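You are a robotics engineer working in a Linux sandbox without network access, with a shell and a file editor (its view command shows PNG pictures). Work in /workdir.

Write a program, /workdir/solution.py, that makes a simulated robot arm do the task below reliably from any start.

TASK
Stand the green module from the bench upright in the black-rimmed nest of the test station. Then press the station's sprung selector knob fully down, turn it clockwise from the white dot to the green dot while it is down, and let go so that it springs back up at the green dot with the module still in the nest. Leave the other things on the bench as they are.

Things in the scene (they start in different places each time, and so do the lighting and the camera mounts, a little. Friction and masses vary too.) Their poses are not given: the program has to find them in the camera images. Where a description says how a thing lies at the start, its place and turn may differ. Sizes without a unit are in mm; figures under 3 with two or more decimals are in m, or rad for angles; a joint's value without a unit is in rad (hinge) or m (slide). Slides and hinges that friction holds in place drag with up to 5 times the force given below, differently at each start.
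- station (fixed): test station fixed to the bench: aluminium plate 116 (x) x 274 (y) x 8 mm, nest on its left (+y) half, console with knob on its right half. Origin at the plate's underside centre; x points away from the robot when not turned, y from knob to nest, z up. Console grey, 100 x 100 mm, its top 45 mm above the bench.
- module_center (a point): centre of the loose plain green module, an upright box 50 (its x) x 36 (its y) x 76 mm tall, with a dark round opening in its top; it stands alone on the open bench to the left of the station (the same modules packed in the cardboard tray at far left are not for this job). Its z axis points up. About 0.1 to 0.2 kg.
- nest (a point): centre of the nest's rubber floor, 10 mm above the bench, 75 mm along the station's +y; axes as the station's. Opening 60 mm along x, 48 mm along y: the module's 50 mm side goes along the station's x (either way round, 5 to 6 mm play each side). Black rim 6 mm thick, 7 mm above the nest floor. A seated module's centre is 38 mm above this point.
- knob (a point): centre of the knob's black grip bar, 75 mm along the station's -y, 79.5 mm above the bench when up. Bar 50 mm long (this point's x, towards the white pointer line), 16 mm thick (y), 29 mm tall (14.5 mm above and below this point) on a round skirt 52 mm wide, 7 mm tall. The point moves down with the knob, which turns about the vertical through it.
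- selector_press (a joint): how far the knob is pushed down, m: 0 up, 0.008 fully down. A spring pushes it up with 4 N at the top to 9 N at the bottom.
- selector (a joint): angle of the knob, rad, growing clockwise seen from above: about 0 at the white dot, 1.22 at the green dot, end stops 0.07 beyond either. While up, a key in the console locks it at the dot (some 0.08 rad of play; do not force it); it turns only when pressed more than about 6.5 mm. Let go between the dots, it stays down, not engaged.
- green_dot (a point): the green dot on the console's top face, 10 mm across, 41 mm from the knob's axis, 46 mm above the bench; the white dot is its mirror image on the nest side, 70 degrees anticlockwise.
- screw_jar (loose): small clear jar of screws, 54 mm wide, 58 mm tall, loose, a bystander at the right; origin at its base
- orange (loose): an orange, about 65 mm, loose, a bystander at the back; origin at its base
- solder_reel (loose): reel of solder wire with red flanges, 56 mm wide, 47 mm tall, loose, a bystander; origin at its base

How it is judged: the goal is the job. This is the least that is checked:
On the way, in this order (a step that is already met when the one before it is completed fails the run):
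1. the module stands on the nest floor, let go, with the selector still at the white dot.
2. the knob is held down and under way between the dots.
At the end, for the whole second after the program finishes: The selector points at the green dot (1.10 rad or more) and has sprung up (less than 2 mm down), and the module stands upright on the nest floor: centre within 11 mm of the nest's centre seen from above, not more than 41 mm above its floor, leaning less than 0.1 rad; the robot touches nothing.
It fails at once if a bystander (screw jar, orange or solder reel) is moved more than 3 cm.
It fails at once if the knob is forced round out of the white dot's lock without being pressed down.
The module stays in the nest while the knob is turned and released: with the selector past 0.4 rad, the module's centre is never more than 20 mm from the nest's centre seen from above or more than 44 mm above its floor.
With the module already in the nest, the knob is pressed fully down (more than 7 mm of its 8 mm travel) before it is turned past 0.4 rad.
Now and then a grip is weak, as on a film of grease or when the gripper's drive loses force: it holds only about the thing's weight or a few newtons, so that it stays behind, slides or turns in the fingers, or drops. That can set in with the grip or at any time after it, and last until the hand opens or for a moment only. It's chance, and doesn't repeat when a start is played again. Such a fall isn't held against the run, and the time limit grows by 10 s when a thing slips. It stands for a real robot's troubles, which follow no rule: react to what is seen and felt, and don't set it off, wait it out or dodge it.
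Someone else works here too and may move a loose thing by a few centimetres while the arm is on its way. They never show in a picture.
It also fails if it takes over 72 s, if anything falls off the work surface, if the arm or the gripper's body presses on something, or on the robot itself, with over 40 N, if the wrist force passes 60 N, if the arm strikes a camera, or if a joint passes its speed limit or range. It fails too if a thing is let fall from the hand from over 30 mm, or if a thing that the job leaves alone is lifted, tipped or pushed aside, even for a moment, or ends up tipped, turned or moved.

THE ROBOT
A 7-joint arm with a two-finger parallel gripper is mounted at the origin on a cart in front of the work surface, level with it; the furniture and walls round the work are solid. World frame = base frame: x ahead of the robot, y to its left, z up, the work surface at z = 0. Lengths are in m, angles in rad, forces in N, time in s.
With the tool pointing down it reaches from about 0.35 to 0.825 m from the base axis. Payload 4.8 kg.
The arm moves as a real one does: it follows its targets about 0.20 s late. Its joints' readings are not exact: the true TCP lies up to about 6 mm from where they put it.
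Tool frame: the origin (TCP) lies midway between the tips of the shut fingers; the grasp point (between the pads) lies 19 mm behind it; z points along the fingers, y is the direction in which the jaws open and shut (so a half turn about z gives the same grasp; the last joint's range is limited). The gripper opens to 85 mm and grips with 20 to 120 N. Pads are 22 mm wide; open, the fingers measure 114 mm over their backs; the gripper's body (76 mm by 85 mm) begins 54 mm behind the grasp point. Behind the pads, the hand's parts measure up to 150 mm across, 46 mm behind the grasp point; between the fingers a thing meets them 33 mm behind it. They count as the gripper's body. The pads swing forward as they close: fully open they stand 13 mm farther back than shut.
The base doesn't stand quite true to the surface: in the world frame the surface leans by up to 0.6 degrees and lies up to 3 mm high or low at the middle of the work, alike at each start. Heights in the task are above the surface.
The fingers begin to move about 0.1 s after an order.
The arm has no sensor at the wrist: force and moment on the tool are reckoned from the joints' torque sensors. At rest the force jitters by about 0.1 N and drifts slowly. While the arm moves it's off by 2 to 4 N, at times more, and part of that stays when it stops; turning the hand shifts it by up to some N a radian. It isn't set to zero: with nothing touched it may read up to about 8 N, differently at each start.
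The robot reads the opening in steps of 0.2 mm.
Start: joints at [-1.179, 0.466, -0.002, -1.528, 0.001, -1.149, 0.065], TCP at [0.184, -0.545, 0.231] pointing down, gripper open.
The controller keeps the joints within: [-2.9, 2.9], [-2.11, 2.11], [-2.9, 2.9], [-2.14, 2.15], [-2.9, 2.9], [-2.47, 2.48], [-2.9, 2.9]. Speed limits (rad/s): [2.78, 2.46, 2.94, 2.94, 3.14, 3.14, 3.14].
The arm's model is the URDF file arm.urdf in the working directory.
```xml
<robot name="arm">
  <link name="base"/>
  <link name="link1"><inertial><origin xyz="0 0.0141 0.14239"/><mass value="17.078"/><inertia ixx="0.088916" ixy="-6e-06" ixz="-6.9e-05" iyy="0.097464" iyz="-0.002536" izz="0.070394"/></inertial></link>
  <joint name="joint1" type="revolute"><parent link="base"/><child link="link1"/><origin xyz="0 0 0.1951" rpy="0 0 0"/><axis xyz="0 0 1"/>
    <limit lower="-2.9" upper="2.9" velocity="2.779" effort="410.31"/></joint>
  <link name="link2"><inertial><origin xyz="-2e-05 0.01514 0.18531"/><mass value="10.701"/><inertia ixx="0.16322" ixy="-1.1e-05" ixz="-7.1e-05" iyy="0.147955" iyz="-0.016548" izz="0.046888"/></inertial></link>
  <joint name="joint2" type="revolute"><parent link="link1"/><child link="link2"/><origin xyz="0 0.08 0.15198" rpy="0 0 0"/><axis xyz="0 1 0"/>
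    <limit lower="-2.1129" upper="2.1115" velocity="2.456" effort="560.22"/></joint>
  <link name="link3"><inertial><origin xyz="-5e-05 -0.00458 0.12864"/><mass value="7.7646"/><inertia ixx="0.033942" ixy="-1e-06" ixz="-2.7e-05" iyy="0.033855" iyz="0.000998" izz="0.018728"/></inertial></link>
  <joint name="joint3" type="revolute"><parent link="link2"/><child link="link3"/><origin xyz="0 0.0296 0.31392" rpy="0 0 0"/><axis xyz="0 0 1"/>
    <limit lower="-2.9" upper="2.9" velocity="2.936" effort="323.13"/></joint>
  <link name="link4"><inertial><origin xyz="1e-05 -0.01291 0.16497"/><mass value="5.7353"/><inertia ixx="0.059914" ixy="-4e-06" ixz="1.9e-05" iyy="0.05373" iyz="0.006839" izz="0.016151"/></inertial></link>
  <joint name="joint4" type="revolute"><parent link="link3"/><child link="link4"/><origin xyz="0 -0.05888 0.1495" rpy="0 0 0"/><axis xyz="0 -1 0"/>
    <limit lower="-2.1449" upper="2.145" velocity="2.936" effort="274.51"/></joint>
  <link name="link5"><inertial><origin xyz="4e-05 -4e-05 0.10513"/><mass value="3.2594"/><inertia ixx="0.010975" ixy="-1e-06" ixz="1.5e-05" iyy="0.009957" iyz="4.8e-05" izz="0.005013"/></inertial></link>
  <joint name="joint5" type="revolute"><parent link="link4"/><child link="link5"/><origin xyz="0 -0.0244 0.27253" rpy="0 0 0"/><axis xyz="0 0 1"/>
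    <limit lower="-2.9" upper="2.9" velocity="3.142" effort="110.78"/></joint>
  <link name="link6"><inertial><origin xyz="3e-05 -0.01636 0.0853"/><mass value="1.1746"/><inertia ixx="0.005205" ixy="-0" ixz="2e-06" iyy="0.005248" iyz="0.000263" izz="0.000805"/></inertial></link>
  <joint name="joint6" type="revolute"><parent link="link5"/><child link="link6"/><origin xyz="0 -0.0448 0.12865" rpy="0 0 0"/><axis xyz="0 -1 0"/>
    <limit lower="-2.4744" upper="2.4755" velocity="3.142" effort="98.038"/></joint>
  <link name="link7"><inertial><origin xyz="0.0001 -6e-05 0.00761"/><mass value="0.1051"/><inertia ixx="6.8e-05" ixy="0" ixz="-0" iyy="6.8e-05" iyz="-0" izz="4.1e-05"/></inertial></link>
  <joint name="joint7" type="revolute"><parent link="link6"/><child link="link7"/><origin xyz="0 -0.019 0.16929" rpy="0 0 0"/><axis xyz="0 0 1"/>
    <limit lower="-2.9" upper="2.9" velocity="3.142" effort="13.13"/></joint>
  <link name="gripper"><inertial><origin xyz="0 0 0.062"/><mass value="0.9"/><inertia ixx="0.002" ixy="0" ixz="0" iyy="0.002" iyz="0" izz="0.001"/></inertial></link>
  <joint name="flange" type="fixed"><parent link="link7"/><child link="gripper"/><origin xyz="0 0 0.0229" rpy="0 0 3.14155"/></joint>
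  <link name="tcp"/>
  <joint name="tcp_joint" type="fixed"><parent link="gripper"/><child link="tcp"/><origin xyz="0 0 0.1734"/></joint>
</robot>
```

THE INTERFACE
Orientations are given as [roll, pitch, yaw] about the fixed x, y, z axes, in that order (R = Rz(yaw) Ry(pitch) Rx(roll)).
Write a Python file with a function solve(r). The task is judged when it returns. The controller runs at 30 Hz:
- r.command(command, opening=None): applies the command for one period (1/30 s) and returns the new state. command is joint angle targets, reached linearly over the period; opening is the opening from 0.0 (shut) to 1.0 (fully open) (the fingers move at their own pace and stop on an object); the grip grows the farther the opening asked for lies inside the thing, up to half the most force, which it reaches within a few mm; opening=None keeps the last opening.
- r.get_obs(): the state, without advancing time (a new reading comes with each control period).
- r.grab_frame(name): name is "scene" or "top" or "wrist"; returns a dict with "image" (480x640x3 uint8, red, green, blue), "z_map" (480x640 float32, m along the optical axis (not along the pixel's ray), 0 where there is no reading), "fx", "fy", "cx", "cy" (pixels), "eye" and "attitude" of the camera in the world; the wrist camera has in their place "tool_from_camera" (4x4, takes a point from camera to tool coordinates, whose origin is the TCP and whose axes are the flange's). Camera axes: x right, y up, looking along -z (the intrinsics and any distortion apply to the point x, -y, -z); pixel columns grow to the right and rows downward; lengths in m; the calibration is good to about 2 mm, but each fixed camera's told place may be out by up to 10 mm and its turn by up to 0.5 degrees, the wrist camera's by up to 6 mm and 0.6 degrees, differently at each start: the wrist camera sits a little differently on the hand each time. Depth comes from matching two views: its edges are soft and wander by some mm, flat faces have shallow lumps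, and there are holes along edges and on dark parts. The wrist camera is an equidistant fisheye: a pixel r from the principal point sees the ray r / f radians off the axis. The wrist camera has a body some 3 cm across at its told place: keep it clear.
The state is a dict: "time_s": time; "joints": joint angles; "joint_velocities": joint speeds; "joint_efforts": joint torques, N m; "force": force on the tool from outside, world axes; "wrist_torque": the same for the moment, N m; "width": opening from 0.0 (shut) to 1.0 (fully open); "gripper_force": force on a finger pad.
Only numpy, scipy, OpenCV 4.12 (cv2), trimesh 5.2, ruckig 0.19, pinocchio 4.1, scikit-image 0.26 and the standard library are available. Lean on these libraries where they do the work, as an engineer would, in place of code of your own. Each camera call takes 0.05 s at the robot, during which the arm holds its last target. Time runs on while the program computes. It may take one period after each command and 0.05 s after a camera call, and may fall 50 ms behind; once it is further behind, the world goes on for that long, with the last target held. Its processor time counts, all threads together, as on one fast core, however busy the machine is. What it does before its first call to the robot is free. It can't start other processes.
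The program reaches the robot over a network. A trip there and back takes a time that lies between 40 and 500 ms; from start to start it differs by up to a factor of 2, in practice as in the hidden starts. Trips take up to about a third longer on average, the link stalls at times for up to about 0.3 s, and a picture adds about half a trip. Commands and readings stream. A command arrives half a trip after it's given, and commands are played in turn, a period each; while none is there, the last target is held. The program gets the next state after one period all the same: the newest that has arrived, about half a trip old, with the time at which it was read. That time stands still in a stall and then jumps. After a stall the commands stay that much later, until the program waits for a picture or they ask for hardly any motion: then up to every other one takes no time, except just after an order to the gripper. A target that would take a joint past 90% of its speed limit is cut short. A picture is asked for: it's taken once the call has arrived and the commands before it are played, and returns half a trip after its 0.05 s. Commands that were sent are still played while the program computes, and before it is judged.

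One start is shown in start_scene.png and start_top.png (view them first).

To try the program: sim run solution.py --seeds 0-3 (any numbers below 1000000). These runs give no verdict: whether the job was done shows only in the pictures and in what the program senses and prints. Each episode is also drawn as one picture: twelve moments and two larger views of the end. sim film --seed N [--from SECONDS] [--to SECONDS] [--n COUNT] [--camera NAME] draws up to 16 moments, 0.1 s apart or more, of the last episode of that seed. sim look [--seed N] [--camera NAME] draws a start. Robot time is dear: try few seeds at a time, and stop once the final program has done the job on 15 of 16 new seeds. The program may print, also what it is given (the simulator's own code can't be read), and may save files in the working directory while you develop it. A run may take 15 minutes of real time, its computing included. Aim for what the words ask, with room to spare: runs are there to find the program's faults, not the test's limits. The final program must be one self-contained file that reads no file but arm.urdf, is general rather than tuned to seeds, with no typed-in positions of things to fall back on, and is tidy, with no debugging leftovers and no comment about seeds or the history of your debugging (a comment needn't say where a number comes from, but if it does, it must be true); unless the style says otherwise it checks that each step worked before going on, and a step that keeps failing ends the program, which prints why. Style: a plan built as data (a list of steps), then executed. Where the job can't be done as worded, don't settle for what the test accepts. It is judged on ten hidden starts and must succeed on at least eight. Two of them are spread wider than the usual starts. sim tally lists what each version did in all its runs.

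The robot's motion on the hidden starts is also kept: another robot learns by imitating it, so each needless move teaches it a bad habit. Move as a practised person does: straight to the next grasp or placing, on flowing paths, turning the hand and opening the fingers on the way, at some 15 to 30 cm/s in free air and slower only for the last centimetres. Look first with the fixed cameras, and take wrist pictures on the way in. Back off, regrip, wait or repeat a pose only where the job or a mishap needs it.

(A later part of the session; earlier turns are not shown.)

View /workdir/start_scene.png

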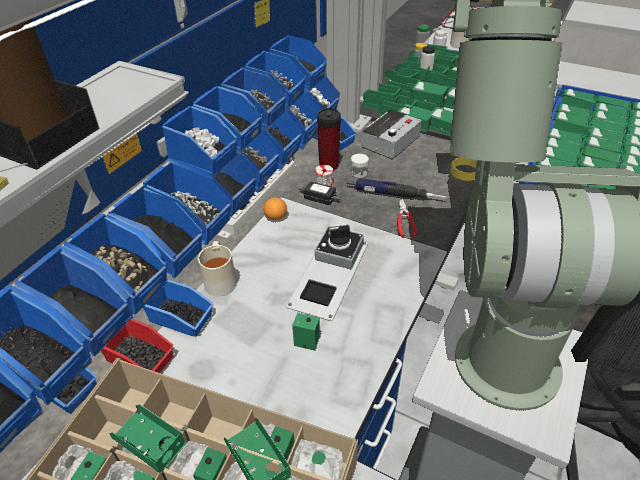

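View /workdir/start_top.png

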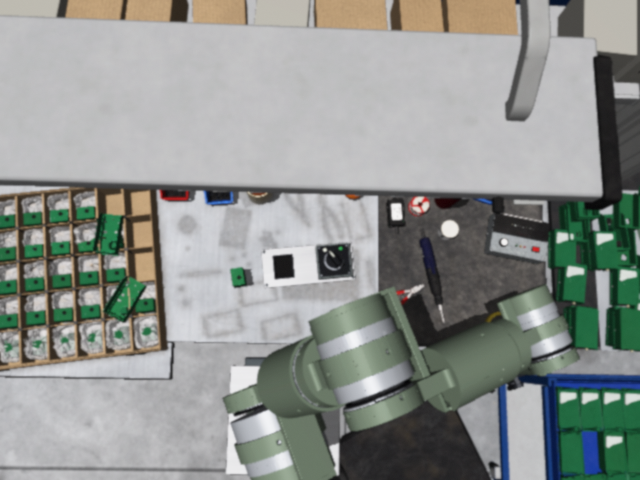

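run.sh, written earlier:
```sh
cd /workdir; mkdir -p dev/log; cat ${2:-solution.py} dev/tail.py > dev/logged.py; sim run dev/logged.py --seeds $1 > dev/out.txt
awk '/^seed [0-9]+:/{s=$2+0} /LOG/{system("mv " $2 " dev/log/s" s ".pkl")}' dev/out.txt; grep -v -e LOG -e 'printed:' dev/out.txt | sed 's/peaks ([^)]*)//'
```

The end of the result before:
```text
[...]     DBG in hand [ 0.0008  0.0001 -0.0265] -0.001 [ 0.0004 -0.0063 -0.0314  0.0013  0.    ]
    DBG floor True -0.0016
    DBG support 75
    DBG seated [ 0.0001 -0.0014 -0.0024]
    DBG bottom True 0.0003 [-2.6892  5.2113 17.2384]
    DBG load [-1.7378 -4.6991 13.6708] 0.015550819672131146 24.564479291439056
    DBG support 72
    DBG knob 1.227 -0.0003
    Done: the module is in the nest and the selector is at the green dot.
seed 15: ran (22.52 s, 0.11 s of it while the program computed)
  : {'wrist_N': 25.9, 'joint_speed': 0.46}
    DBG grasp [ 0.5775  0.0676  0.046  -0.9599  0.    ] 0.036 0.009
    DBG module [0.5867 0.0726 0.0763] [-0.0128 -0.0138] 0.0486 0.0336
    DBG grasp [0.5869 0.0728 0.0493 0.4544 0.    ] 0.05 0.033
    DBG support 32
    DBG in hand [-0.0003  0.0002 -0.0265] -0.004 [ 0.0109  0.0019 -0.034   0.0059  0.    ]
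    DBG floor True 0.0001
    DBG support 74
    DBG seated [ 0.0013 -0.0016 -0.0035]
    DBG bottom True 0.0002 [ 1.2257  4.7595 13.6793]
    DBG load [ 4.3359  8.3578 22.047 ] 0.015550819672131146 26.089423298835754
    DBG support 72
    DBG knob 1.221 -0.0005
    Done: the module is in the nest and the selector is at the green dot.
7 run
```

```bash
cd /workdir; python dev/pics.py 12 15; cat > dev/t3.py <<'E'
import sys,glob,pickle,time;sys.path.insert(0,'.')
import solution as S
from solution import *
np.set_printoptions(precision=2,suppress=True,linewidth=200)
fo=S.fit_outline
def spy(*a):
    global last
    last=fo(*a);return last
S.fit_outline=spy
def fixed(f): return View(f,pin.SE3(pin.rpy.rpyToMatrix(np.array(f['attitude'])),np.array(f['eye'])).homogeneous)
ims=[]
for fn in sorted(glob.glob('dev/log/s*'),key=lambda s:int(s[9:-4])):
    P=pickle.load(open(fn,'rb'))['pic'];f=[p[1] for p in P if p[0]=='wrist'][0]
    try: calibrate_wrist(f)
    except StepFailed: pass
    pad=last;v=fixed(P[0][1]);st=find_station(v);n=last[1].sum();M=find_module(v,apply(st,NEST))
    print(fn,pad[0][:3,3]*1e3,pin.log3(pad[0][:3,:3])*1e3,round(pad[1].mean(),2),'| st',n,st[:2,3],round(yaw_of(st),2),M[:2,3])
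    u=v.project(M[:3,3]).astype(int);c=P[0][1]['image'][u[1]-30:u[1]+30,u[0]-30:u[0]+30,::-1];g=v.green[u[1]-30:u[1]+30,u[0]-30:u[0]+30]
    c=cv2.resize(np.hstack([c,np.repeat(g[...,None],3,2).astype('u1')*255]),None,fx=3,fy=3,interpolation=0)
    for q in v.project(apply(M,np.array(list(product((-.5,.5),repeat=3)))*MODULE)): cv2.circle(c,tuple(((q-u+30.5)*3).astype(int)),2,(0,0,255),-1)
    ims.append(c)
ims+=[0*c]*(-len(ims)%4);cv2.imwrite('dev/b.png',np.vstack([np.hstack(ims[i:i+4]) for i in range(0,len(ims),4)]))
E
python dev/t3.py
```

View /workdir/dev/a.png

View /workdir/dev/b.png

```text
dev/log/s0.pkl [-3.03  2.42 -1.69] [ 0.55 -0.12 -5.94] 0.95 | st 89 [ 0.54 -0.11] -0.35 [0.47 0.15]
dev/log/s1.pkl [-2.34 -3.63 -0.72] [ 0.03 -0.03 -6.02] 0.98 | st 103 [ 0.45 -0.01] 0.32 [0.53 0.16]
dev/log/s2.pkl [-4.24  1.29  1.16] [-0.53 -0.13  6.55] 0.98 | st 90 [ 0.57 -0.08] -0.28 [0.52 0.24]
dev/log/s3.pkl [ 0.51  0.67 -2.53] [ 0.35 -0.17 -1.21] 1.0 | st 97 [ 0.51 -0.1 ] 0.06 [0.49 0.32]
dev/log/s4.pkl [1.34 0.51 4.9 ] [ 0.03 -0.03 -5.63] 0.96 | st 97 [ 0.45 -0.11] -0.29 [0.52 0.32]
dev/log/s5.pkl [4.4  1.94 2.69] [-0.31  0.    4.  ] 0.96 | st 97 [ 0.47 -0.13] -0.15 [0.52 0.18]
dev/log/s6.pkl [-0.04  2.24 -4.38] [ 0.39 -0.18 -5.41] 0.98 | st 99 [ 0.51 -0.06] -0.08 [0.45 0.33]
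dev/log/s7.pkl [-0.06 -1.21 -1.02] [-0.29 -0.08 -5.38] 0.98 | st 100 [0.49 0.03] -0.19 [0.44 0.28]
dev/log/s8.pkl [-0.89 -1.85 -1.91] [-0.36 -0.03  4.63] 0.82 | st 97 [0.53 0.04] 0.2 [0.44 0.28]
dev/log/s9.pkl [-0.05  2.83 -1.1 ] [-0.04 -0.01 -0.5 ] 1.0 | st 99 [ 0.47 -0.06] 0.2 [0.53 0.22]
dev/log/s10.pkl [-3.48 -3.3   3.38] [ 0.01  0.02 -4.69] 0.98 | st 94 [ 0.45 -0.08] -0.25 [0.53 0.27]
dev/log/s11.pkl [-4.58  2.14  2.29] [-0.45 -0.13  4.51] 0.96 | st 96 [0.48 0.  ] -0.32 [0.47 0.27]
dev/log/s12.pkl [ 1.25  0.62 -4.89] [-0.07  0.01 -2.21] 0.2 | st 95 [ 0.46 -0.14] -0.23 [0.4  0.17]
dev/log/s13.pkl [-0.2   3.48 -2.25] [-0.32  0.01  3.45] 1.0 | st 97 [ 0.46 -0.06] -0.17 [0.4  0.27]
dev/log/s14.pkl [-2.63  1.88 -0.41] [0.22 0.02 0.15] 1.0 | st 95 [ 0.57 -0.01] 0.26 [0.46 0.24]
dev/log/s15.pkl [ 1.05 -4.93 -3.38] [-0.1  -0.02 -1.47] 0.91 | st 90 [ 0.48 -0.15] -0.32 [0.58 0.07]
```

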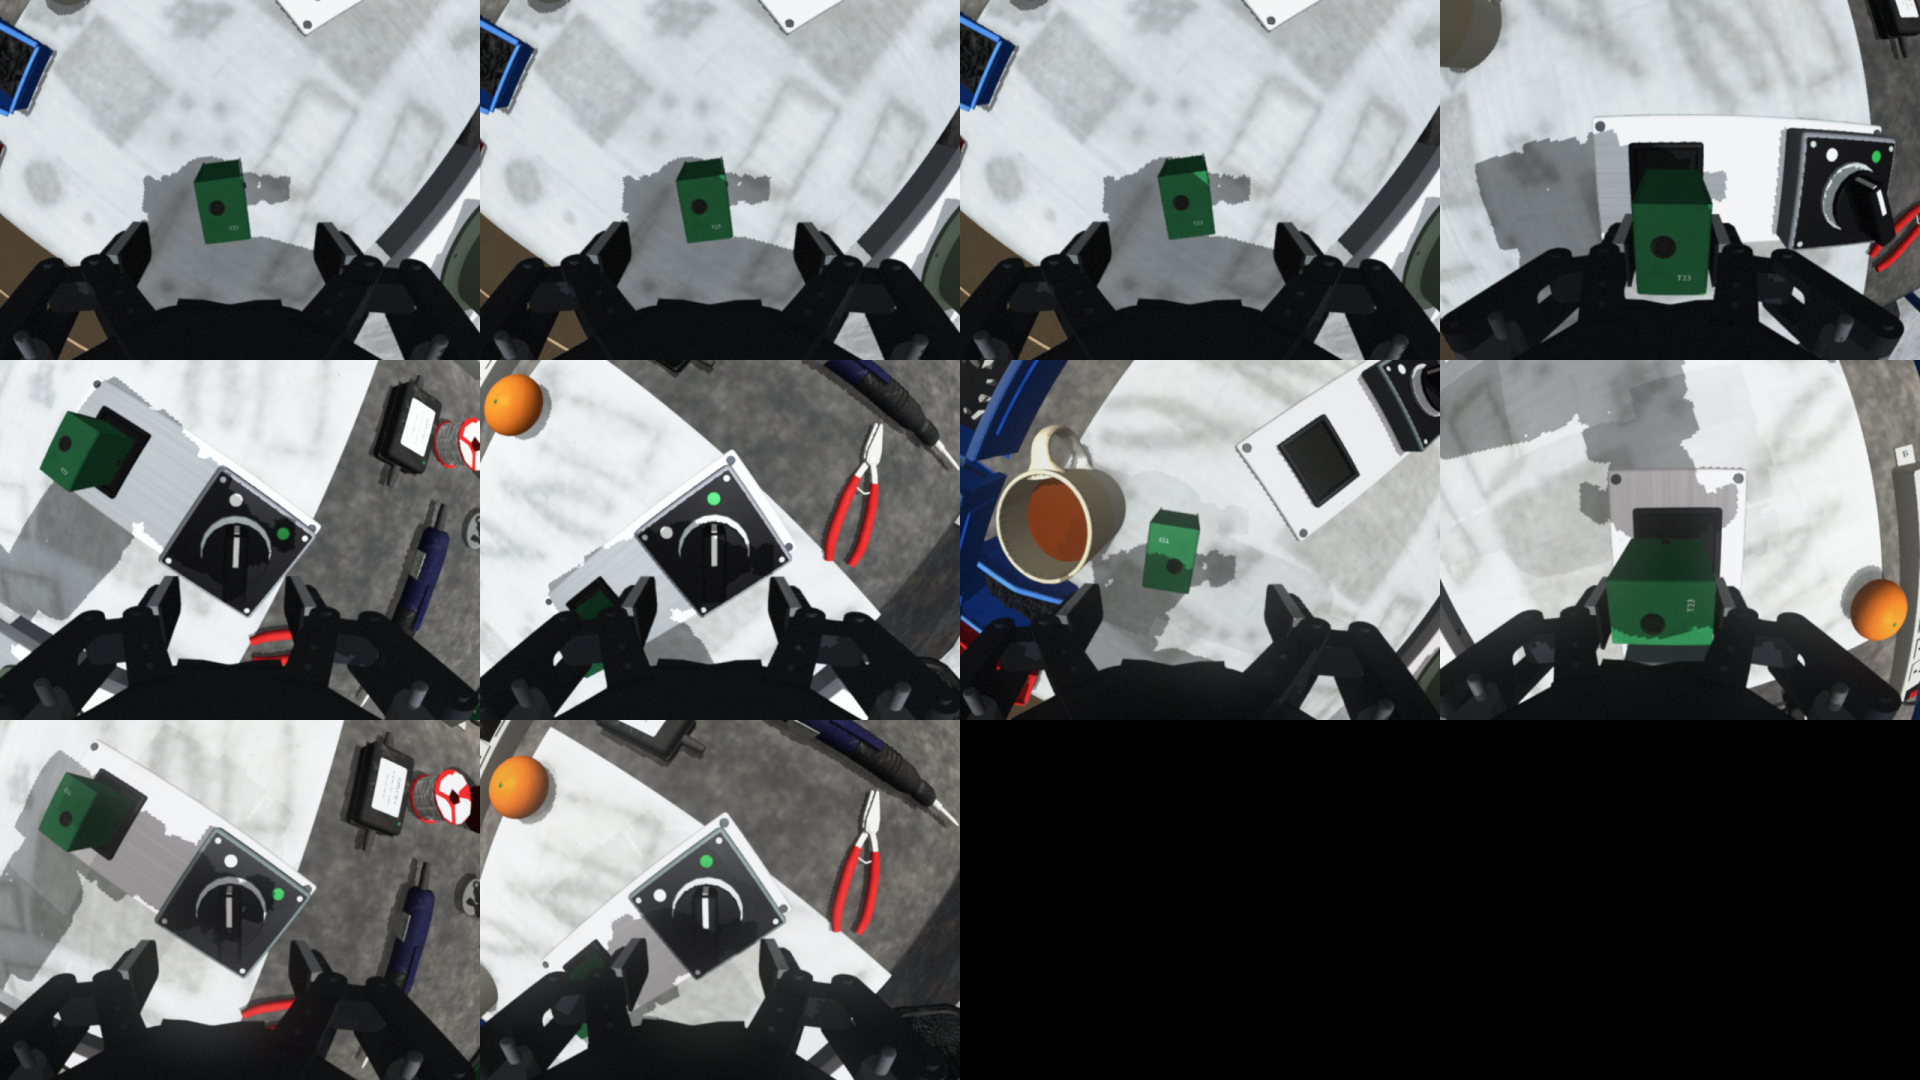

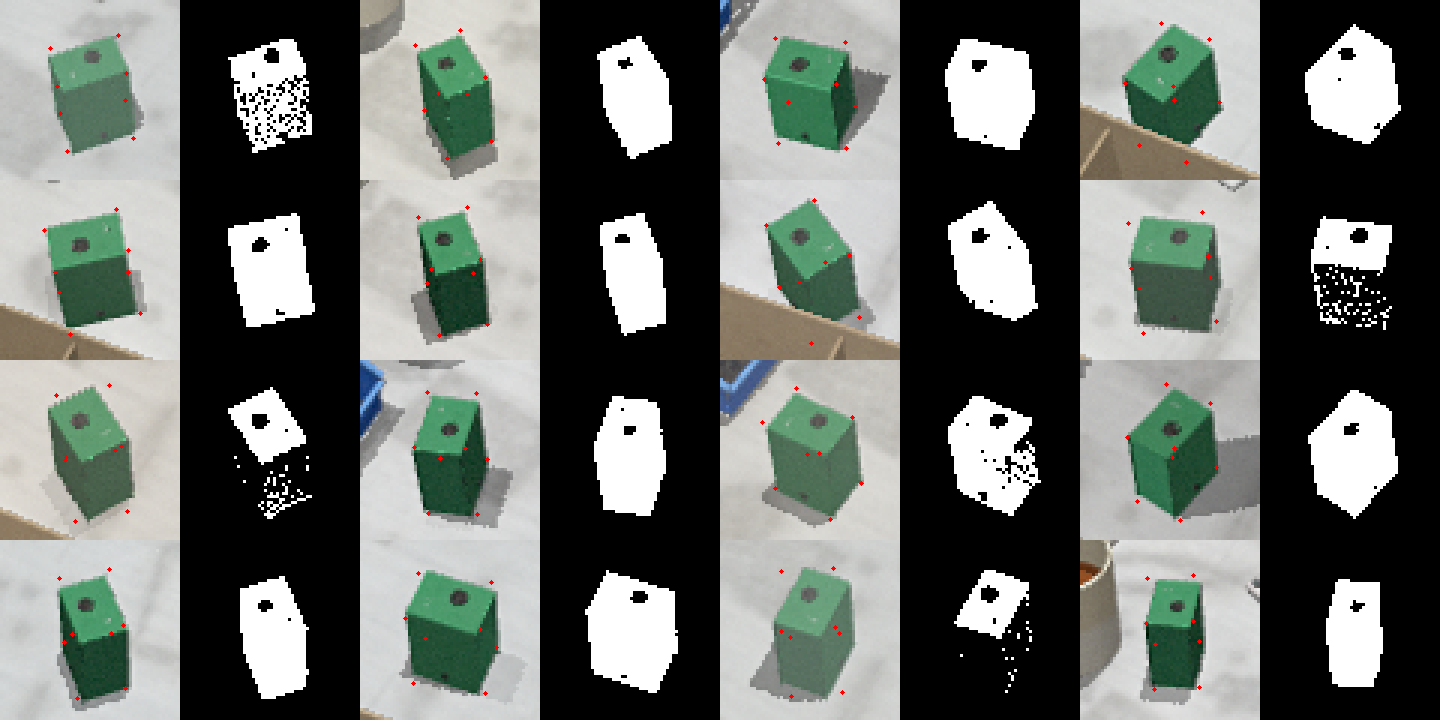

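```bash
cd /workdir; PYTHONPATH=dev python - <<'E'
from ed import *
rep('''        red, green, blue = cv2.split(frame["image"].astype(np.float32))
        self.brightness = cv2.GaussianBlur(green, (0, 0), 0.7)
        self.green = (green > 1.3 * red + 4) & (green > 1.1 * blue + 2)
''','''        red, green, blue = cv2.split(cv2.GaussianBlur(frame["image"].astype(np.float32), (0, 0), 0.7))
        self.brightness = green
        self.green = (green > 1.13 * red + 5) & (green > 1.06 * blue + 3)
''')
rep("for reach in (5, 3):","for reach, outlier in ((6, 3.0), (4, 1.2), (3, 0.5)):     # in pixels")
rep('''        change = least_squares(lambda x: np.r_[np.arctan(2 * misses(x)[seen]), x], change,
                               method="lm", ftol=1e-3).x''','''        change = least_squares(lambda x: np.r_[2 * outlier * np.arctan(misses(x)[seen] / outlier), x],
                               change, method="lm", ftol=1e-3).x''')
rep("def hand_clearance(",'''def bowed_line(start, goal, bow):
    """Hand poses from start to goal, with the middle pushed away from the arm's base by `bow`."""
    line = np.linspace(start, goal, 9)
    line[:, :2] *= 1 + (bow * np.sin(np.linspace(0, np.pi, len(line))) / np.hypot(*line[:, :2].T))[:, None]
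    return line


def hand_clearance(''')
between("        # The straight line is bowed","        if arm.width <",'''        radius = np.hypot(*bowed_line(start, hover, 0)[:, :2].T)
        line = bowed_line(start, hover, max(0.0, min(INNER_REACH, *radius[[0, -1]]) - radius.min()))
''')
rep("MAX_OPENING = 0.085\n","MAX_OPENING = 0.085\nINNER_REACH = 0.41                        # paths keep this far from the base's axis where they can\n")
between("        yaw = self.nest_yaw(self.grasp)\n","        view = self.wrist_view()\n        self.update_station(view, 0.026)",'''        self.carry_over(hand_pose(apply(self.station, NEST), self.nest_yaw(self.grasp)))
''')
rep('''        height = self.grasp.pose[2] + CARRY_HEIGHT
        self.carry([(at_height(self.arm.pose, height), NEAR), (at_height(spot, height), CARRY)])
''','''        self.carry_over(spot)
''')
rep("    def aim(",'''    def carry_over(self, goal):
        """Lift the module and bring it above `goal`, swerving round anything near the way."""
        start, goal = (at_height(pose, self.grasp.pose[2] + CARRY_HEIGHT) for pose in (self.arm.pose, goal))
        for bow in np.arange(0, 0.05, 0.01):
            line = bowed_line(start, goal, -bow)
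            room = cdist(line[:, :2], self.clutter[:, :2]).min(1)
            if room.min() >= min(0.055, room[0], room[-1]):
                break
        print("DBG bow", bow, room.min())
        self.carry([(start, NEAR)] + [(pose, CARRY) for pose in line[1:]])

    def aim(''')
rep("least_squares\n\n","least_squares\nfrom scipy.spatial.distance import cdist\n\n")
between("        poses = [self.pose]\n","        half =",'''        corners = np.array([self.pose] + [goal for goal, _ in legs])
        changes = np.diff(corners, axis=0)
        durations = np.maximum(np.linalg.norm(changes[:, :3], axis=1) / [speed for _, speed in legs],
                               abs(changes[:, 3:]).max(1) / turn_rate)
        times = np.r_[0, np.cumsum(durations + 1e-6)]
        poses = np.transpose([np.interp(np.arange(0, times[-1] + DT, DT), times, axis) for axis in corners.T])
''')
rep("1500 * max(0.0, 0.008 - room)","1500 * max(0.0, wanted_room - room)")
rep("        def cost(grasp):","        # From afar the hand turns on the way at no cost, but the room is less certain.\n        first_turn_cost, wanted_room = (2.0, 0.007) if view.fisheye else (0.1, 0.014)\n\n        def cost(grasp):")
rep("[2.0 if view.fisheye else 0.1, 1.0, 1.0]","[first_turn_cost, 1.0, 1.0]")
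rep("if 0.42 < np.hypot","if INNER_REACH < np.hypot")
save()
E
python dev/t3.py
cat > dev/drop.py <<'E'

_carry = Job.carry
def carry(self, legs, turn_rate=TURN_RATE):
    if getattr(self, 'dropped', 0): return _carry(self, legs, turn_rate)
    self.dropped = 1
    for pose in self.arm.path(legs, turn_rate):
        near = np.linalg.norm(pose[:2] - legs[-1][0][:2]) < DROP
        self.arm.command(pose, self.grasp.width + .001 if near else None)
        self.require_module_held()
Job.carry = carry
E
(cat solution.py dev/drop.py; echo DROP=0.085) > dev/d.py; bash dev/run.sh 16-18 dev/d.py
```

View /workdir/dev/b.png

```text
dev/log/s0.pkl [-3.13  2.37 -1.44] [ 0.64 -0.08 -6.92] 1.0 | st 96 [ 0.54 -0.11] -0.34 [0.47 0.15]
dev/log/s1.pkl [-2.28 -3.65 -0.79] [-0.12 -0.07 -5.51] 0.98 | st 103 [ 0.45 -0.01] 0.32 [0.53 0.16]
dev/log/s2.pkl [-4.38  1.29  1.36] [-0.38 -0.07  6.14] 1.0 | st 89 [ 0.57 -0.08] -0.29 [0.52 0.24]
dev/log/s3.pkl [ 0.44  0.66 -2.43] [ 0.35 -0.16 -1.04] 1.0 | st 97 [ 0.51 -0.1 ] 0.06 [0.49 0.33]
dev/log/s4.pkl [1.3  0.52 4.98] [ 0.18  0.01 -5.69] 0.96 | st 97 [ 0.45 -0.11] -0.29 [0.52 0.32]
dev/log/s5.pkl [4.35 1.97 2.78] [-0.25  0.02  3.89] 0.96 | st 99 [ 0.47 -0.13] -0.15 [0.52 0.18]
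dev/log/s6.pkl [-0.12  2.24 -4.31] [ 0.33 -0.11 -4.93] 0.98 | st 99 [ 0.51 -0.06] -0.08 [0.45 0.32]
dev/log/s7.pkl [-0.12 -1.21 -0.99] [-0.35 -0.05 -5.16] 0.98 | st 100 [0.49 0.03] -0.19 [0.44 0.27]
dev/log/s8.pkl [-1.49 -1.63 -0.7 ] [-0.31 -0.03  4.59] 0.98 | st 100 [0.53 0.04] 0.2 [0.44 0.28]
dev/log/s9.pkl [-0.11  2.83 -1.06] [-0.03  0.02  0.07] 1.0 | st 100 [ 0.47 -0.06] 0.2 [0.53 0.22]
dev/log/s10.pkl [-3.44 -3.3   3.34] [-0.05 -0.01 -5.09] 0.98 | st 95 [ 0.45 -0.08] -0.25 [0.53 0.27]
dev/log/s11.pkl [-4.64  2.16  2.33] [-0.41 -0.1   4.54] 0.96 | st 98 [0.47 0.  ] -0.32 [0.47 0.27]
dev/log/s12.pkl [ 1.99  0.09 -3.16] [0.38 0.02 3.16] 1.0 | st 95 [ 0.46 -0.14] -0.23 [0.4  0.17]
dev/log/s13.pkl [-0.18  3.48 -2.3 ] [-0.42 -0.03  3.69] 1.0 | st 95 [ 0.46 -0.06] -0.17 [0.4  0.27]
dev/log/s14.pkl [-2.59  1.9  -0.47] [ 0.37 -0.04 -0.01] 1.0 | st 97 [ 0.57 -0.01] 0.26 [0.46 0.23]
dev/log/s15.pkl [ 1.06 -4.94 -3.42] [-0.07 -0.03 -1.41] 0.91 | st 92 [ 0.48 -0.15] -0.33 [0.57 0.07]
seed 16: ran (28.02 s, 0.17 s of it while the program computed)
  : {'wrist_N': 25.88, 'joint_speed': 0.33}; upsets: ['module was moved 20 mm at 2.8 s']
    DBG grasp [ 0.4026  0.1546  0.043  -0.9599  0.    ] 0.036 inf
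    DBG module [0.4239 0.146  0.0751] [-0.0091 -0.0055] 0.048 0.0334
    DBG grasp [ 0.424   0.146   0.0481 -0.9649  0.    ] 0.036 inf
    DBG bow 0.0 0.10142649457771628
    8.0 s, carry to nest: the module slipped out of the fingers.
    DBG module [ 0.4654 -0.0328  0.0754] [-0.0114  0.0009] 0.0489 0.0344
    DBG grasp [ 0.4655 -0.0328  0.0484 -0.4255  0.    ] 0.036 inf
    DBG bow 0.0 0.10142649457771628
    DBG support 74
    DBG in hand [-0.0002 -0.0001 -0.027 ] -0.012 [ 0.0036 -0.0096 -0.0312  0.0079  0.    ]
    DBG floor True -0.0028
    DBG support 77
    DBG seated [ 0.0002 -0.0004 -0.0036]
    DBG bottom True 0.0005 [-4.0719 11.6246 15.053 ]
    DBG load [-1.9366  4.037  20.5186] 0.015718032786885244 30.34647434949875
    DBG support 70
    DBG knob 1.189 -0.0005
    Done: the module is in the nest and the selector is at the green dot.
seed 17: ran (51.79 s, 0.17 s of it while the program computed)
  : {'wrist_N': 23.15, 'joint_speed': 0.48}
    DBG grasp [0.5683 0.2963 0.0543 0.5236 0.    ] 0.036 0.044
    DBG module [0.5637 0.2929 0.0757] [-0.0119  0.0009] 0.0498 0.0341
    DBG grasp [0.5638 0.2928 0.0487 0.3958 0.    ] 0.036 0.035
    DBG bow 0.0 0.06982887282691463
    9.0 s, carry to nest: the module slipped out of the fingers.
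    DBG module [0.5652 0.0221 0.0466] [-0.0065  0.245 ] 0.0711 0.0484
    DBG bow 0.0 0.1021182578273407
    DBG in hand [-0.0026 -0.0002 -0.0199] -0.238 [-0.0008  0.002  -0.0522  0.      0.2378]
    DBG spot [ 0.4544  0.1469  0.0045 -1.2581  0.    ] 1
    DBG floor True -0.0006
    DBG floor True -0.0035
    DBG module [0.4621 0.132  0.0756] [-0.0106 -0.007 ] 0.0473 0.034
    DBG grasp [0.4623 0.1321 0.0486 0.3184 0.    ] 0.036 inf
    DBG bow 0.0 0.09749826324911294
    DBG support 71
    DBG in hand [ 0.0004  0.0001 -0.0268] -0.015 [-0.0046 -0.0059 -0.0307  0.0021  0.    ]
    DBG floor True -0.0025
    DBG support 79
    DBG seated [ 0.0003 -0.0002 -0.0031]
    DBG bottom True 0.0003 [-1.6998  3.8259 15.4041]
    DBG load [-5.5109 -0.5443 16.2237] 0.015550819672131146 23.40129643678665
    DBG support 68
    DBG knob 1.208 -0.0004
    Done: the module is in the nest and the selector is at the green dot.
seed 18: ran (28.01 s, 0.17 s of it while the program computed)
  : {'wrist_N': 42.9, 'joint_speed': 0.35}; upsets: ['module was moved 35 mm at 3.8 s']
    DBG grasp [0.5598 0.2544 0.0434 0.8727 0.    ] 0.036 0.039
    DBG module [0.5918 0.2779 0.0772] [-0.0056 -0.0105] 0.0496 0.0343
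    DBG grasp [0.5919 0.2781 0.0502 0.9594 0.    ] 0.036 0.006
    DBG bow 0.0 0.0484349090368629
    9.2 s, carry to nest: the module slipped out of the fingers.
    DBG module [0.5098 0.0812 0.0803] [0.0497 0.241 ] 0.0478 0.0344
    DBG grasp [0.5091 0.0779 0.0537 0.0751 0.    ] 0.036 0.11
    DBG bow 0.0 0.095072811688449
    DBG support 73
    DBG in hand [-0.0007 -0.0024 -0.0254] 0.072 [ 0.0107  0.0167 -0.0377  0.011  -0.0719]
    DBG floor True 0.0029
    DBG support 74
    DBG seated [ 0.0012 -0.0023 -0.0024]
    DBG bottom True 0.0001 [ 1.802   0.9939 14.0861]
    DBG load [ -4.9707 -14.9571  24.597 ] 0.015550819672131146 26.355124711990356
    DBG support 67
    DBG knob 1.223 -0.0004
    Done: the module is in the nest and the selector is at the green dot.
seed 16 drawn, picture: /workdir/pics/film_30_16.png
seed 17 drawn, picture: /workdir/pics/film_30_17.png
seed 18 drawn, picture: /workdir/pics/film_30_18.png
3 run
```

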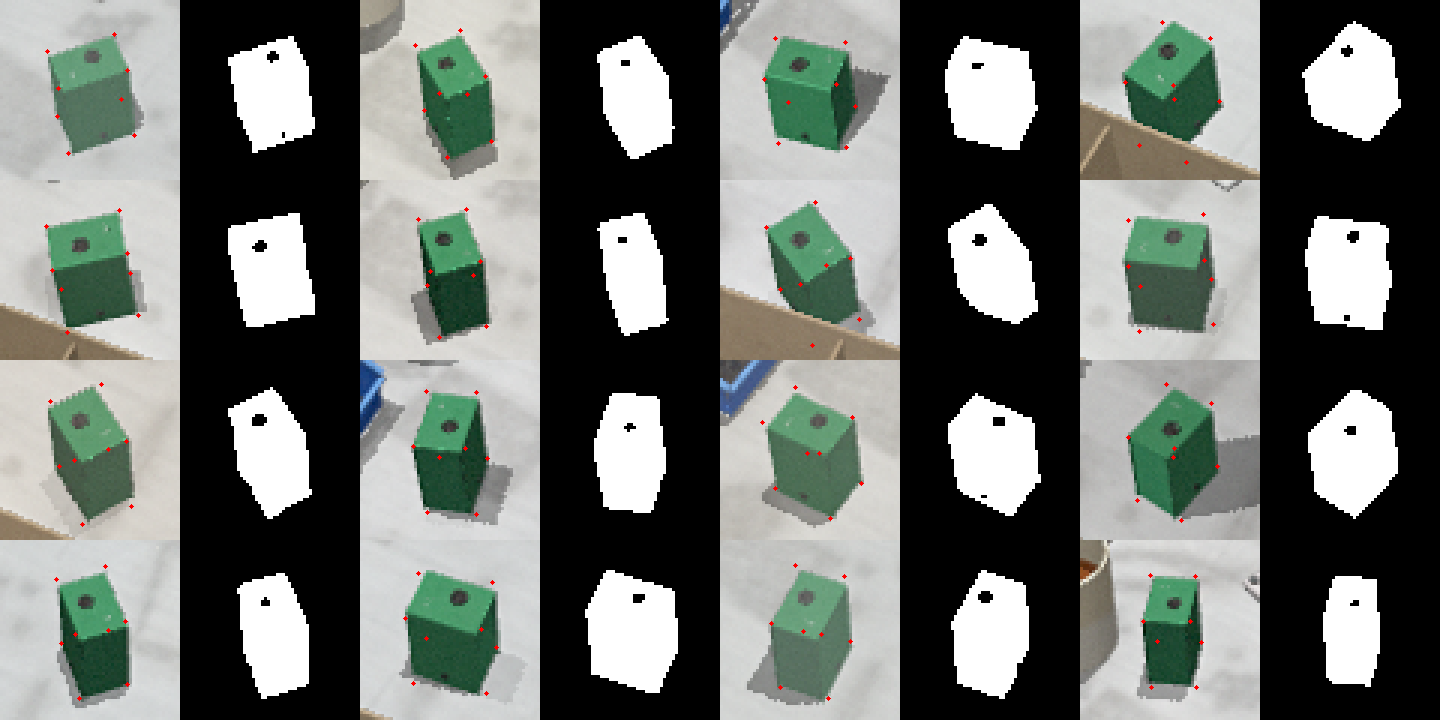

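```bash
cd /workdir; python dev/trace.py 18 11 17.5 5; python dev/pics.py 17 18
```

View /workdir/dev/a.png

```bash
cd /workdir; sim film --seed 17 --from 9 --to 33 --n 16 --camera scene
```

```text
11.14 [134.9  -9.5] [519.3  82.6 132.0  -9.5] F [-0.6 -3.5  1.5] Mz 0.40 op 56.0 w 56.0 g 0.0
11.32 [131.3  -8.0] [520.5  82.9 134.2  -9.6] F [-0.6 -3.7  1.1] Mz 0.41 op 56.0 w 56.0 g 0.0
11.48 [119.4  -2.9] [520.8  82.9 135.2  -9.5] F [-1.3 -3.5  0.3] Mz 0.49 op 56.0 w 56.0 g 0.0
11.64 [ 104.8    2.4] [523.1  83.5 135.1  -7.5] F [-0.7 -4.0  0.8] Mz 0.53 op 56.0 w 56.0 g 0.0
11.81 [ 92.1   4.2] [522.5  83.3 127.8  -2.9] F [-0.9 -4.1  0.6] Mz 0.55 op 56.0 w 56.0 g 0.0
11.97 [ 80.4   4.3] [ 517.0   82.4  113.1    1.7] F [-0.9 -6.4 -0.9] Mz 0.82 op 56.0 w 56.0 g 0.0
12.15 [ 68.7   4.3] [ 513.9   81.6   97.5    3.9] F [-1.1 -5.2  0.8] Mz 0.75 op 56.0 w 56.0 g 0.0
12.32 [ 58.5   4.3] [ 510.3   79.8   81.8    4.3] F [-1.7 -2.7  0.3] Mz 0.50 op 56.0 w 56.0 g 0.0
12.47 [ 54.1   4.3] [ 509.3   78.5   69.2    4.3] F [-2.5 -3.3  2.3] Mz 0.71 op 56.0 w 56.0 g 0.0
12.65 [ 53.7   4.3] [ 508.7   78.1   58.6    4.3] F [-1.6 -2.8 -1.6] Mz 0.52 op 56.0 w 56.0 g 0.0
12.81 [ 53.7   4.3] [ 508.5   78.0   54.1    4.3] F [-0.9 -4.9 -0.7] Mz 0.68 op 36.3 w 56.0 g 0.0
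12.97 [ 53.7   4.3] [ 509.1   78.1   53.8    4.3] F [ 0.1 -5.3  0.2] Mz 0.60 op 35.1 w 51.3 g 0.0
13.14 [ 53.8   4.3] [ 509.4   78.2   53.9    4.3] F [-0.5  1.3 28.9] Mz 0.55 op 35.1 w 38.3 g 55.8
13.31 [ 57.7   4.3] [ 509.4   78.2   53.9    4.3] F [-0.6  1.2 28.6] Mz 0.58 op 35.1 w 38.3 g 55.7
13.47 [ 70.5   4.3] [ 509.4   78.2   53.9    4.3] F [-0.6  1.1 28.6] Mz 0.59 op 35.1 w 38.3 g 55.7
13.64 [ 86.4   4.0] [ 509.1   78.1   54.6    4.3] F [-0.6 -5.1 -1.4] Mz 0.71 op 35.1 w 38.0 g 56.8
13.82 [ 96.1   1.1] [ 503.2   76.8   64.1    4.3] F [-1.3 -4.0 -2.1] Mz 0.62 op 35.1 w 38.0 g 56.8
13.97 [97.7 -5.3] [ 505.7   76.1   82.8    4.0] F [ 0.7 -2.9 -1.4] Mz 0.32 op 35.1 w 38.0 g 56.8
14.15 [ 97.7 -12.2] [ 510.4   65.5   98.7    0.7] F [ 1.8 -3.2  0.1] Mz 0.25 op 35.1 w 38.0 g 56.8
14.31 [ 97.7 -16.4] [504.4  41.9 101.1  -4.9] F [-1.0 -5.4 -1.5] Mz 0.70 op 35.1 w 38.0 g 56.8
14.47 [ 97.7 -17.1] [493.6  14.1 100.1 -11.4] F [-2.5 -3.7 -1.6] Mz 0.63 op 35.1 w 38.0 g 56.8
14.64 [ 97.7 -17.1] [488.3  -4.1 100.0 -15.7] F [-0.9 -2.5 -0.1] Mz 0.25 op 35.1 w 38.0 g 56.8
15.08 [ 97.4 -17.1] [484.6  -8.5  98.1 -17.1] F [-2.5 -3.8 -1.2] Mz 0.66 op 35.1 w 38.0 g 56.8
15.26 [ 94.2 -17.0] [484.4  -8.5  98.0 -17.1] F [-2.6 -3.7 -1.4] Mz 0.64 op 35.1 w 38.0 g 56.8
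15.43 [ 87.5 -16.8] [485.2  -9.1  97.6 -17.1] F [-2.4 -4.2 -2.3] Mz 0.66 op 35.1 w 38.0 g 56.8
15.58 [ 80.3 -16.6] [487.6  -9.3  95.5 -17.4] F [-2.5 -4.3  0.5] Mz 0.66 op 35.1 w 38.0 g 56.8
15.76 [ 74.2 -16.5] [490.5  -3.2  89.5 -17.1] F [-1.2 -2.9  0.1] Mz 0.40 op 35.1 w 38.0 g 56.8
15.93 [ 69.1 -16.5] [492.4   3.3  80.9 -16.7] F [-2.1 -3.0 -0.6] Mz 0.54 op 35.1 w 38.0 g 56.8
16.08 [ 65.0 -16.5] [493.5   6.6  74.2 -16.5] F [ 0.0 -3.0  0.7] Mz 0.21 op 35.1 w 38.0 g 56.8
16.26 [ 62.7 -16.5] [494.7   7.1  69.2 -16.5] F [ 0.6 -2.9  1.0] Mz 0.10 op 35.1 w 38.0 g 56.8
16.42 [ 61.1 -16.5] [494.9   7.1  65.4 -16.5] F [-2.5 -3.9 -1.2] Mz 0.65 op 35.1 w 38.0 g 56.8
16.58 [ 60.2 -16.5] [494.9   7.0  62.9 -16.5] F [-3.8 -4.3 14.6] Mz 0.50 op 35.1 w 38.0 g 58.8
16.76 [ 62.9 -16.5] [495.6   6.9  62.4 -16.5] F [-9.3 -5.8 38.9] Mz 0.37 op 56.0 w 38.0 g 62.7
16.92 [ 62.9 -16.5] [495.8   7.0  62.2 -16.5] F [-1.3 -4.6 -0.3] Mz 0.49 op 56.0 w 47.5 g 0.0
17.08 [ 65.4 -16.5] [495.8   7.0  62.2 -16.5] F [-1.1 -5.0  0.1] Mz 0.46 op 56.0 w 56.0 g 0.1
17.26 [ 78.4 -16.5] [495.8   7.0  62.2 -16.5] F [-1.0 -4.9  0.1] Mz 0.44 op 56.0 w 56.0 g 0.1
17.42 [101.0 -16.0] [493.2   6.5  62.7 -16.5] F [ 0.0 -4.8 -0.1] Mz 0.33 op 56.0 w 56.0 g 0.1
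```

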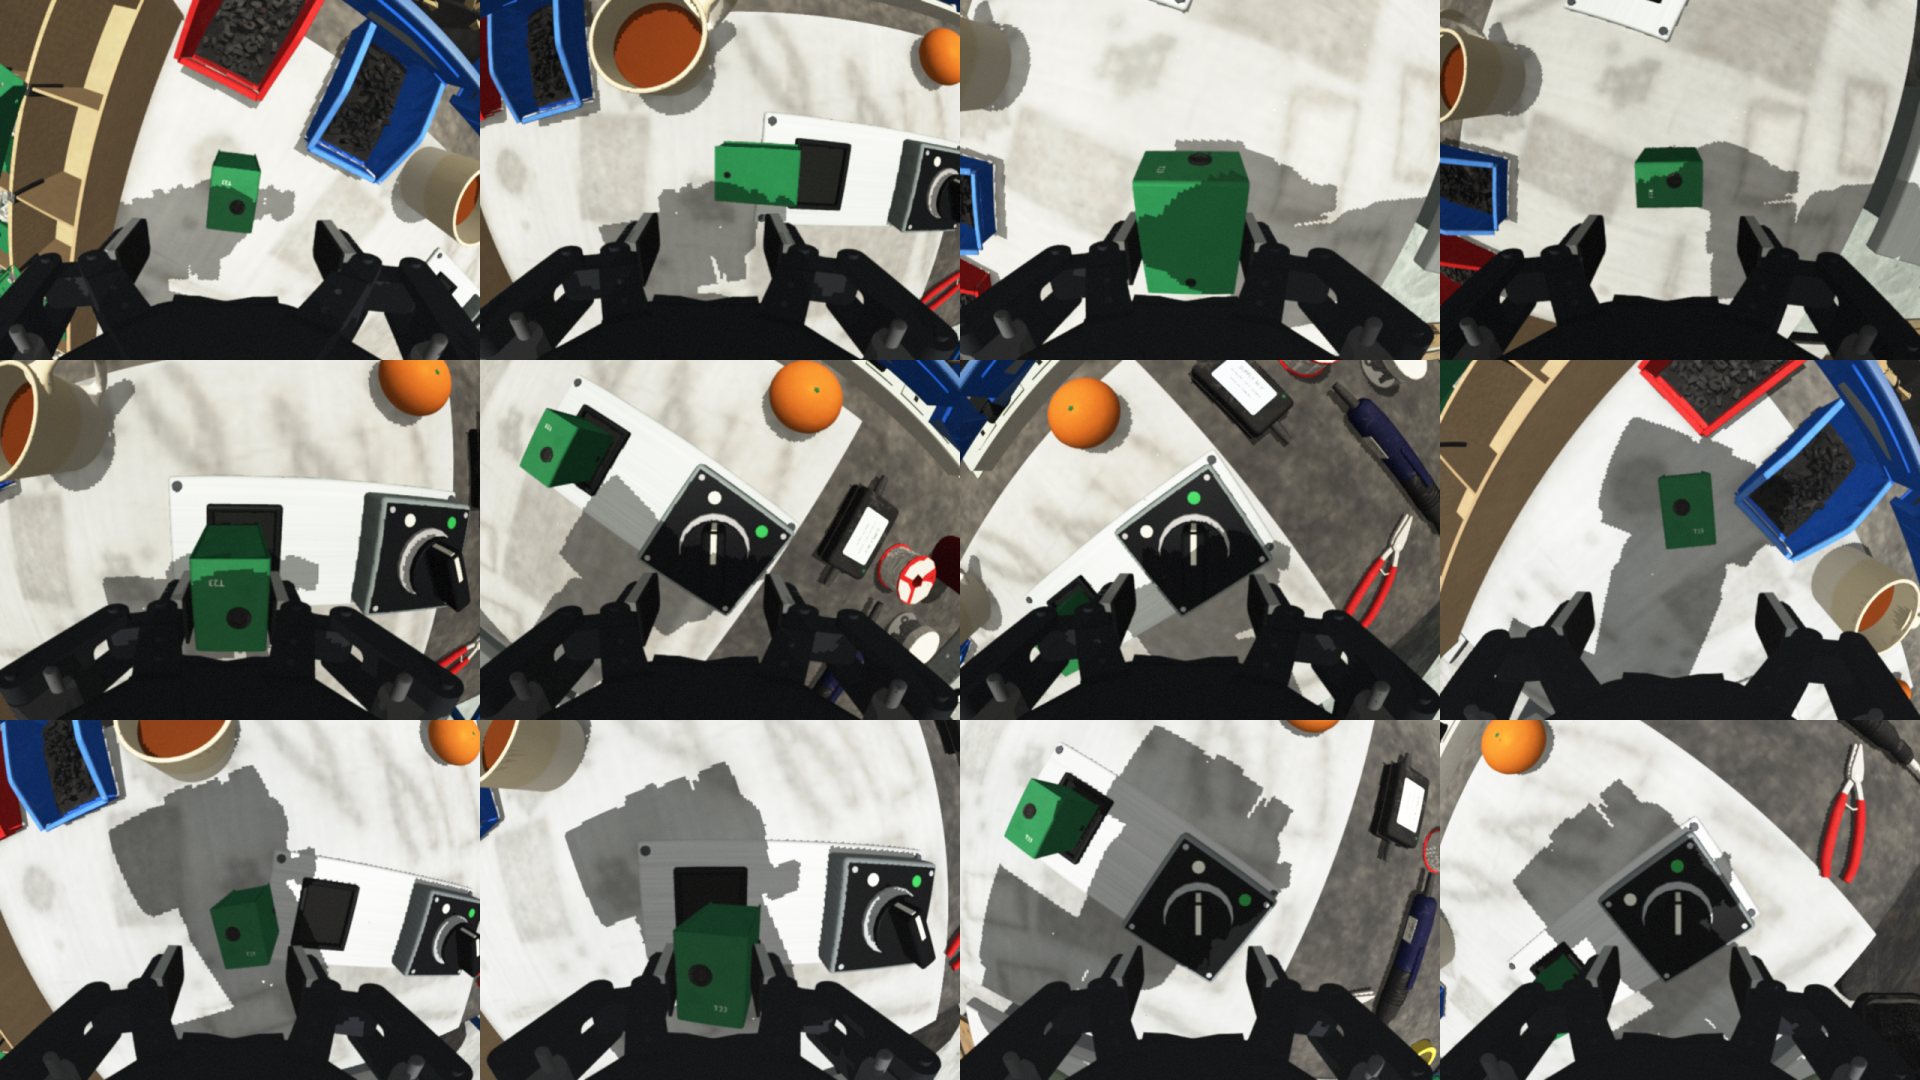

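```text
picture: /workdir/pics/part_0_17.png
```

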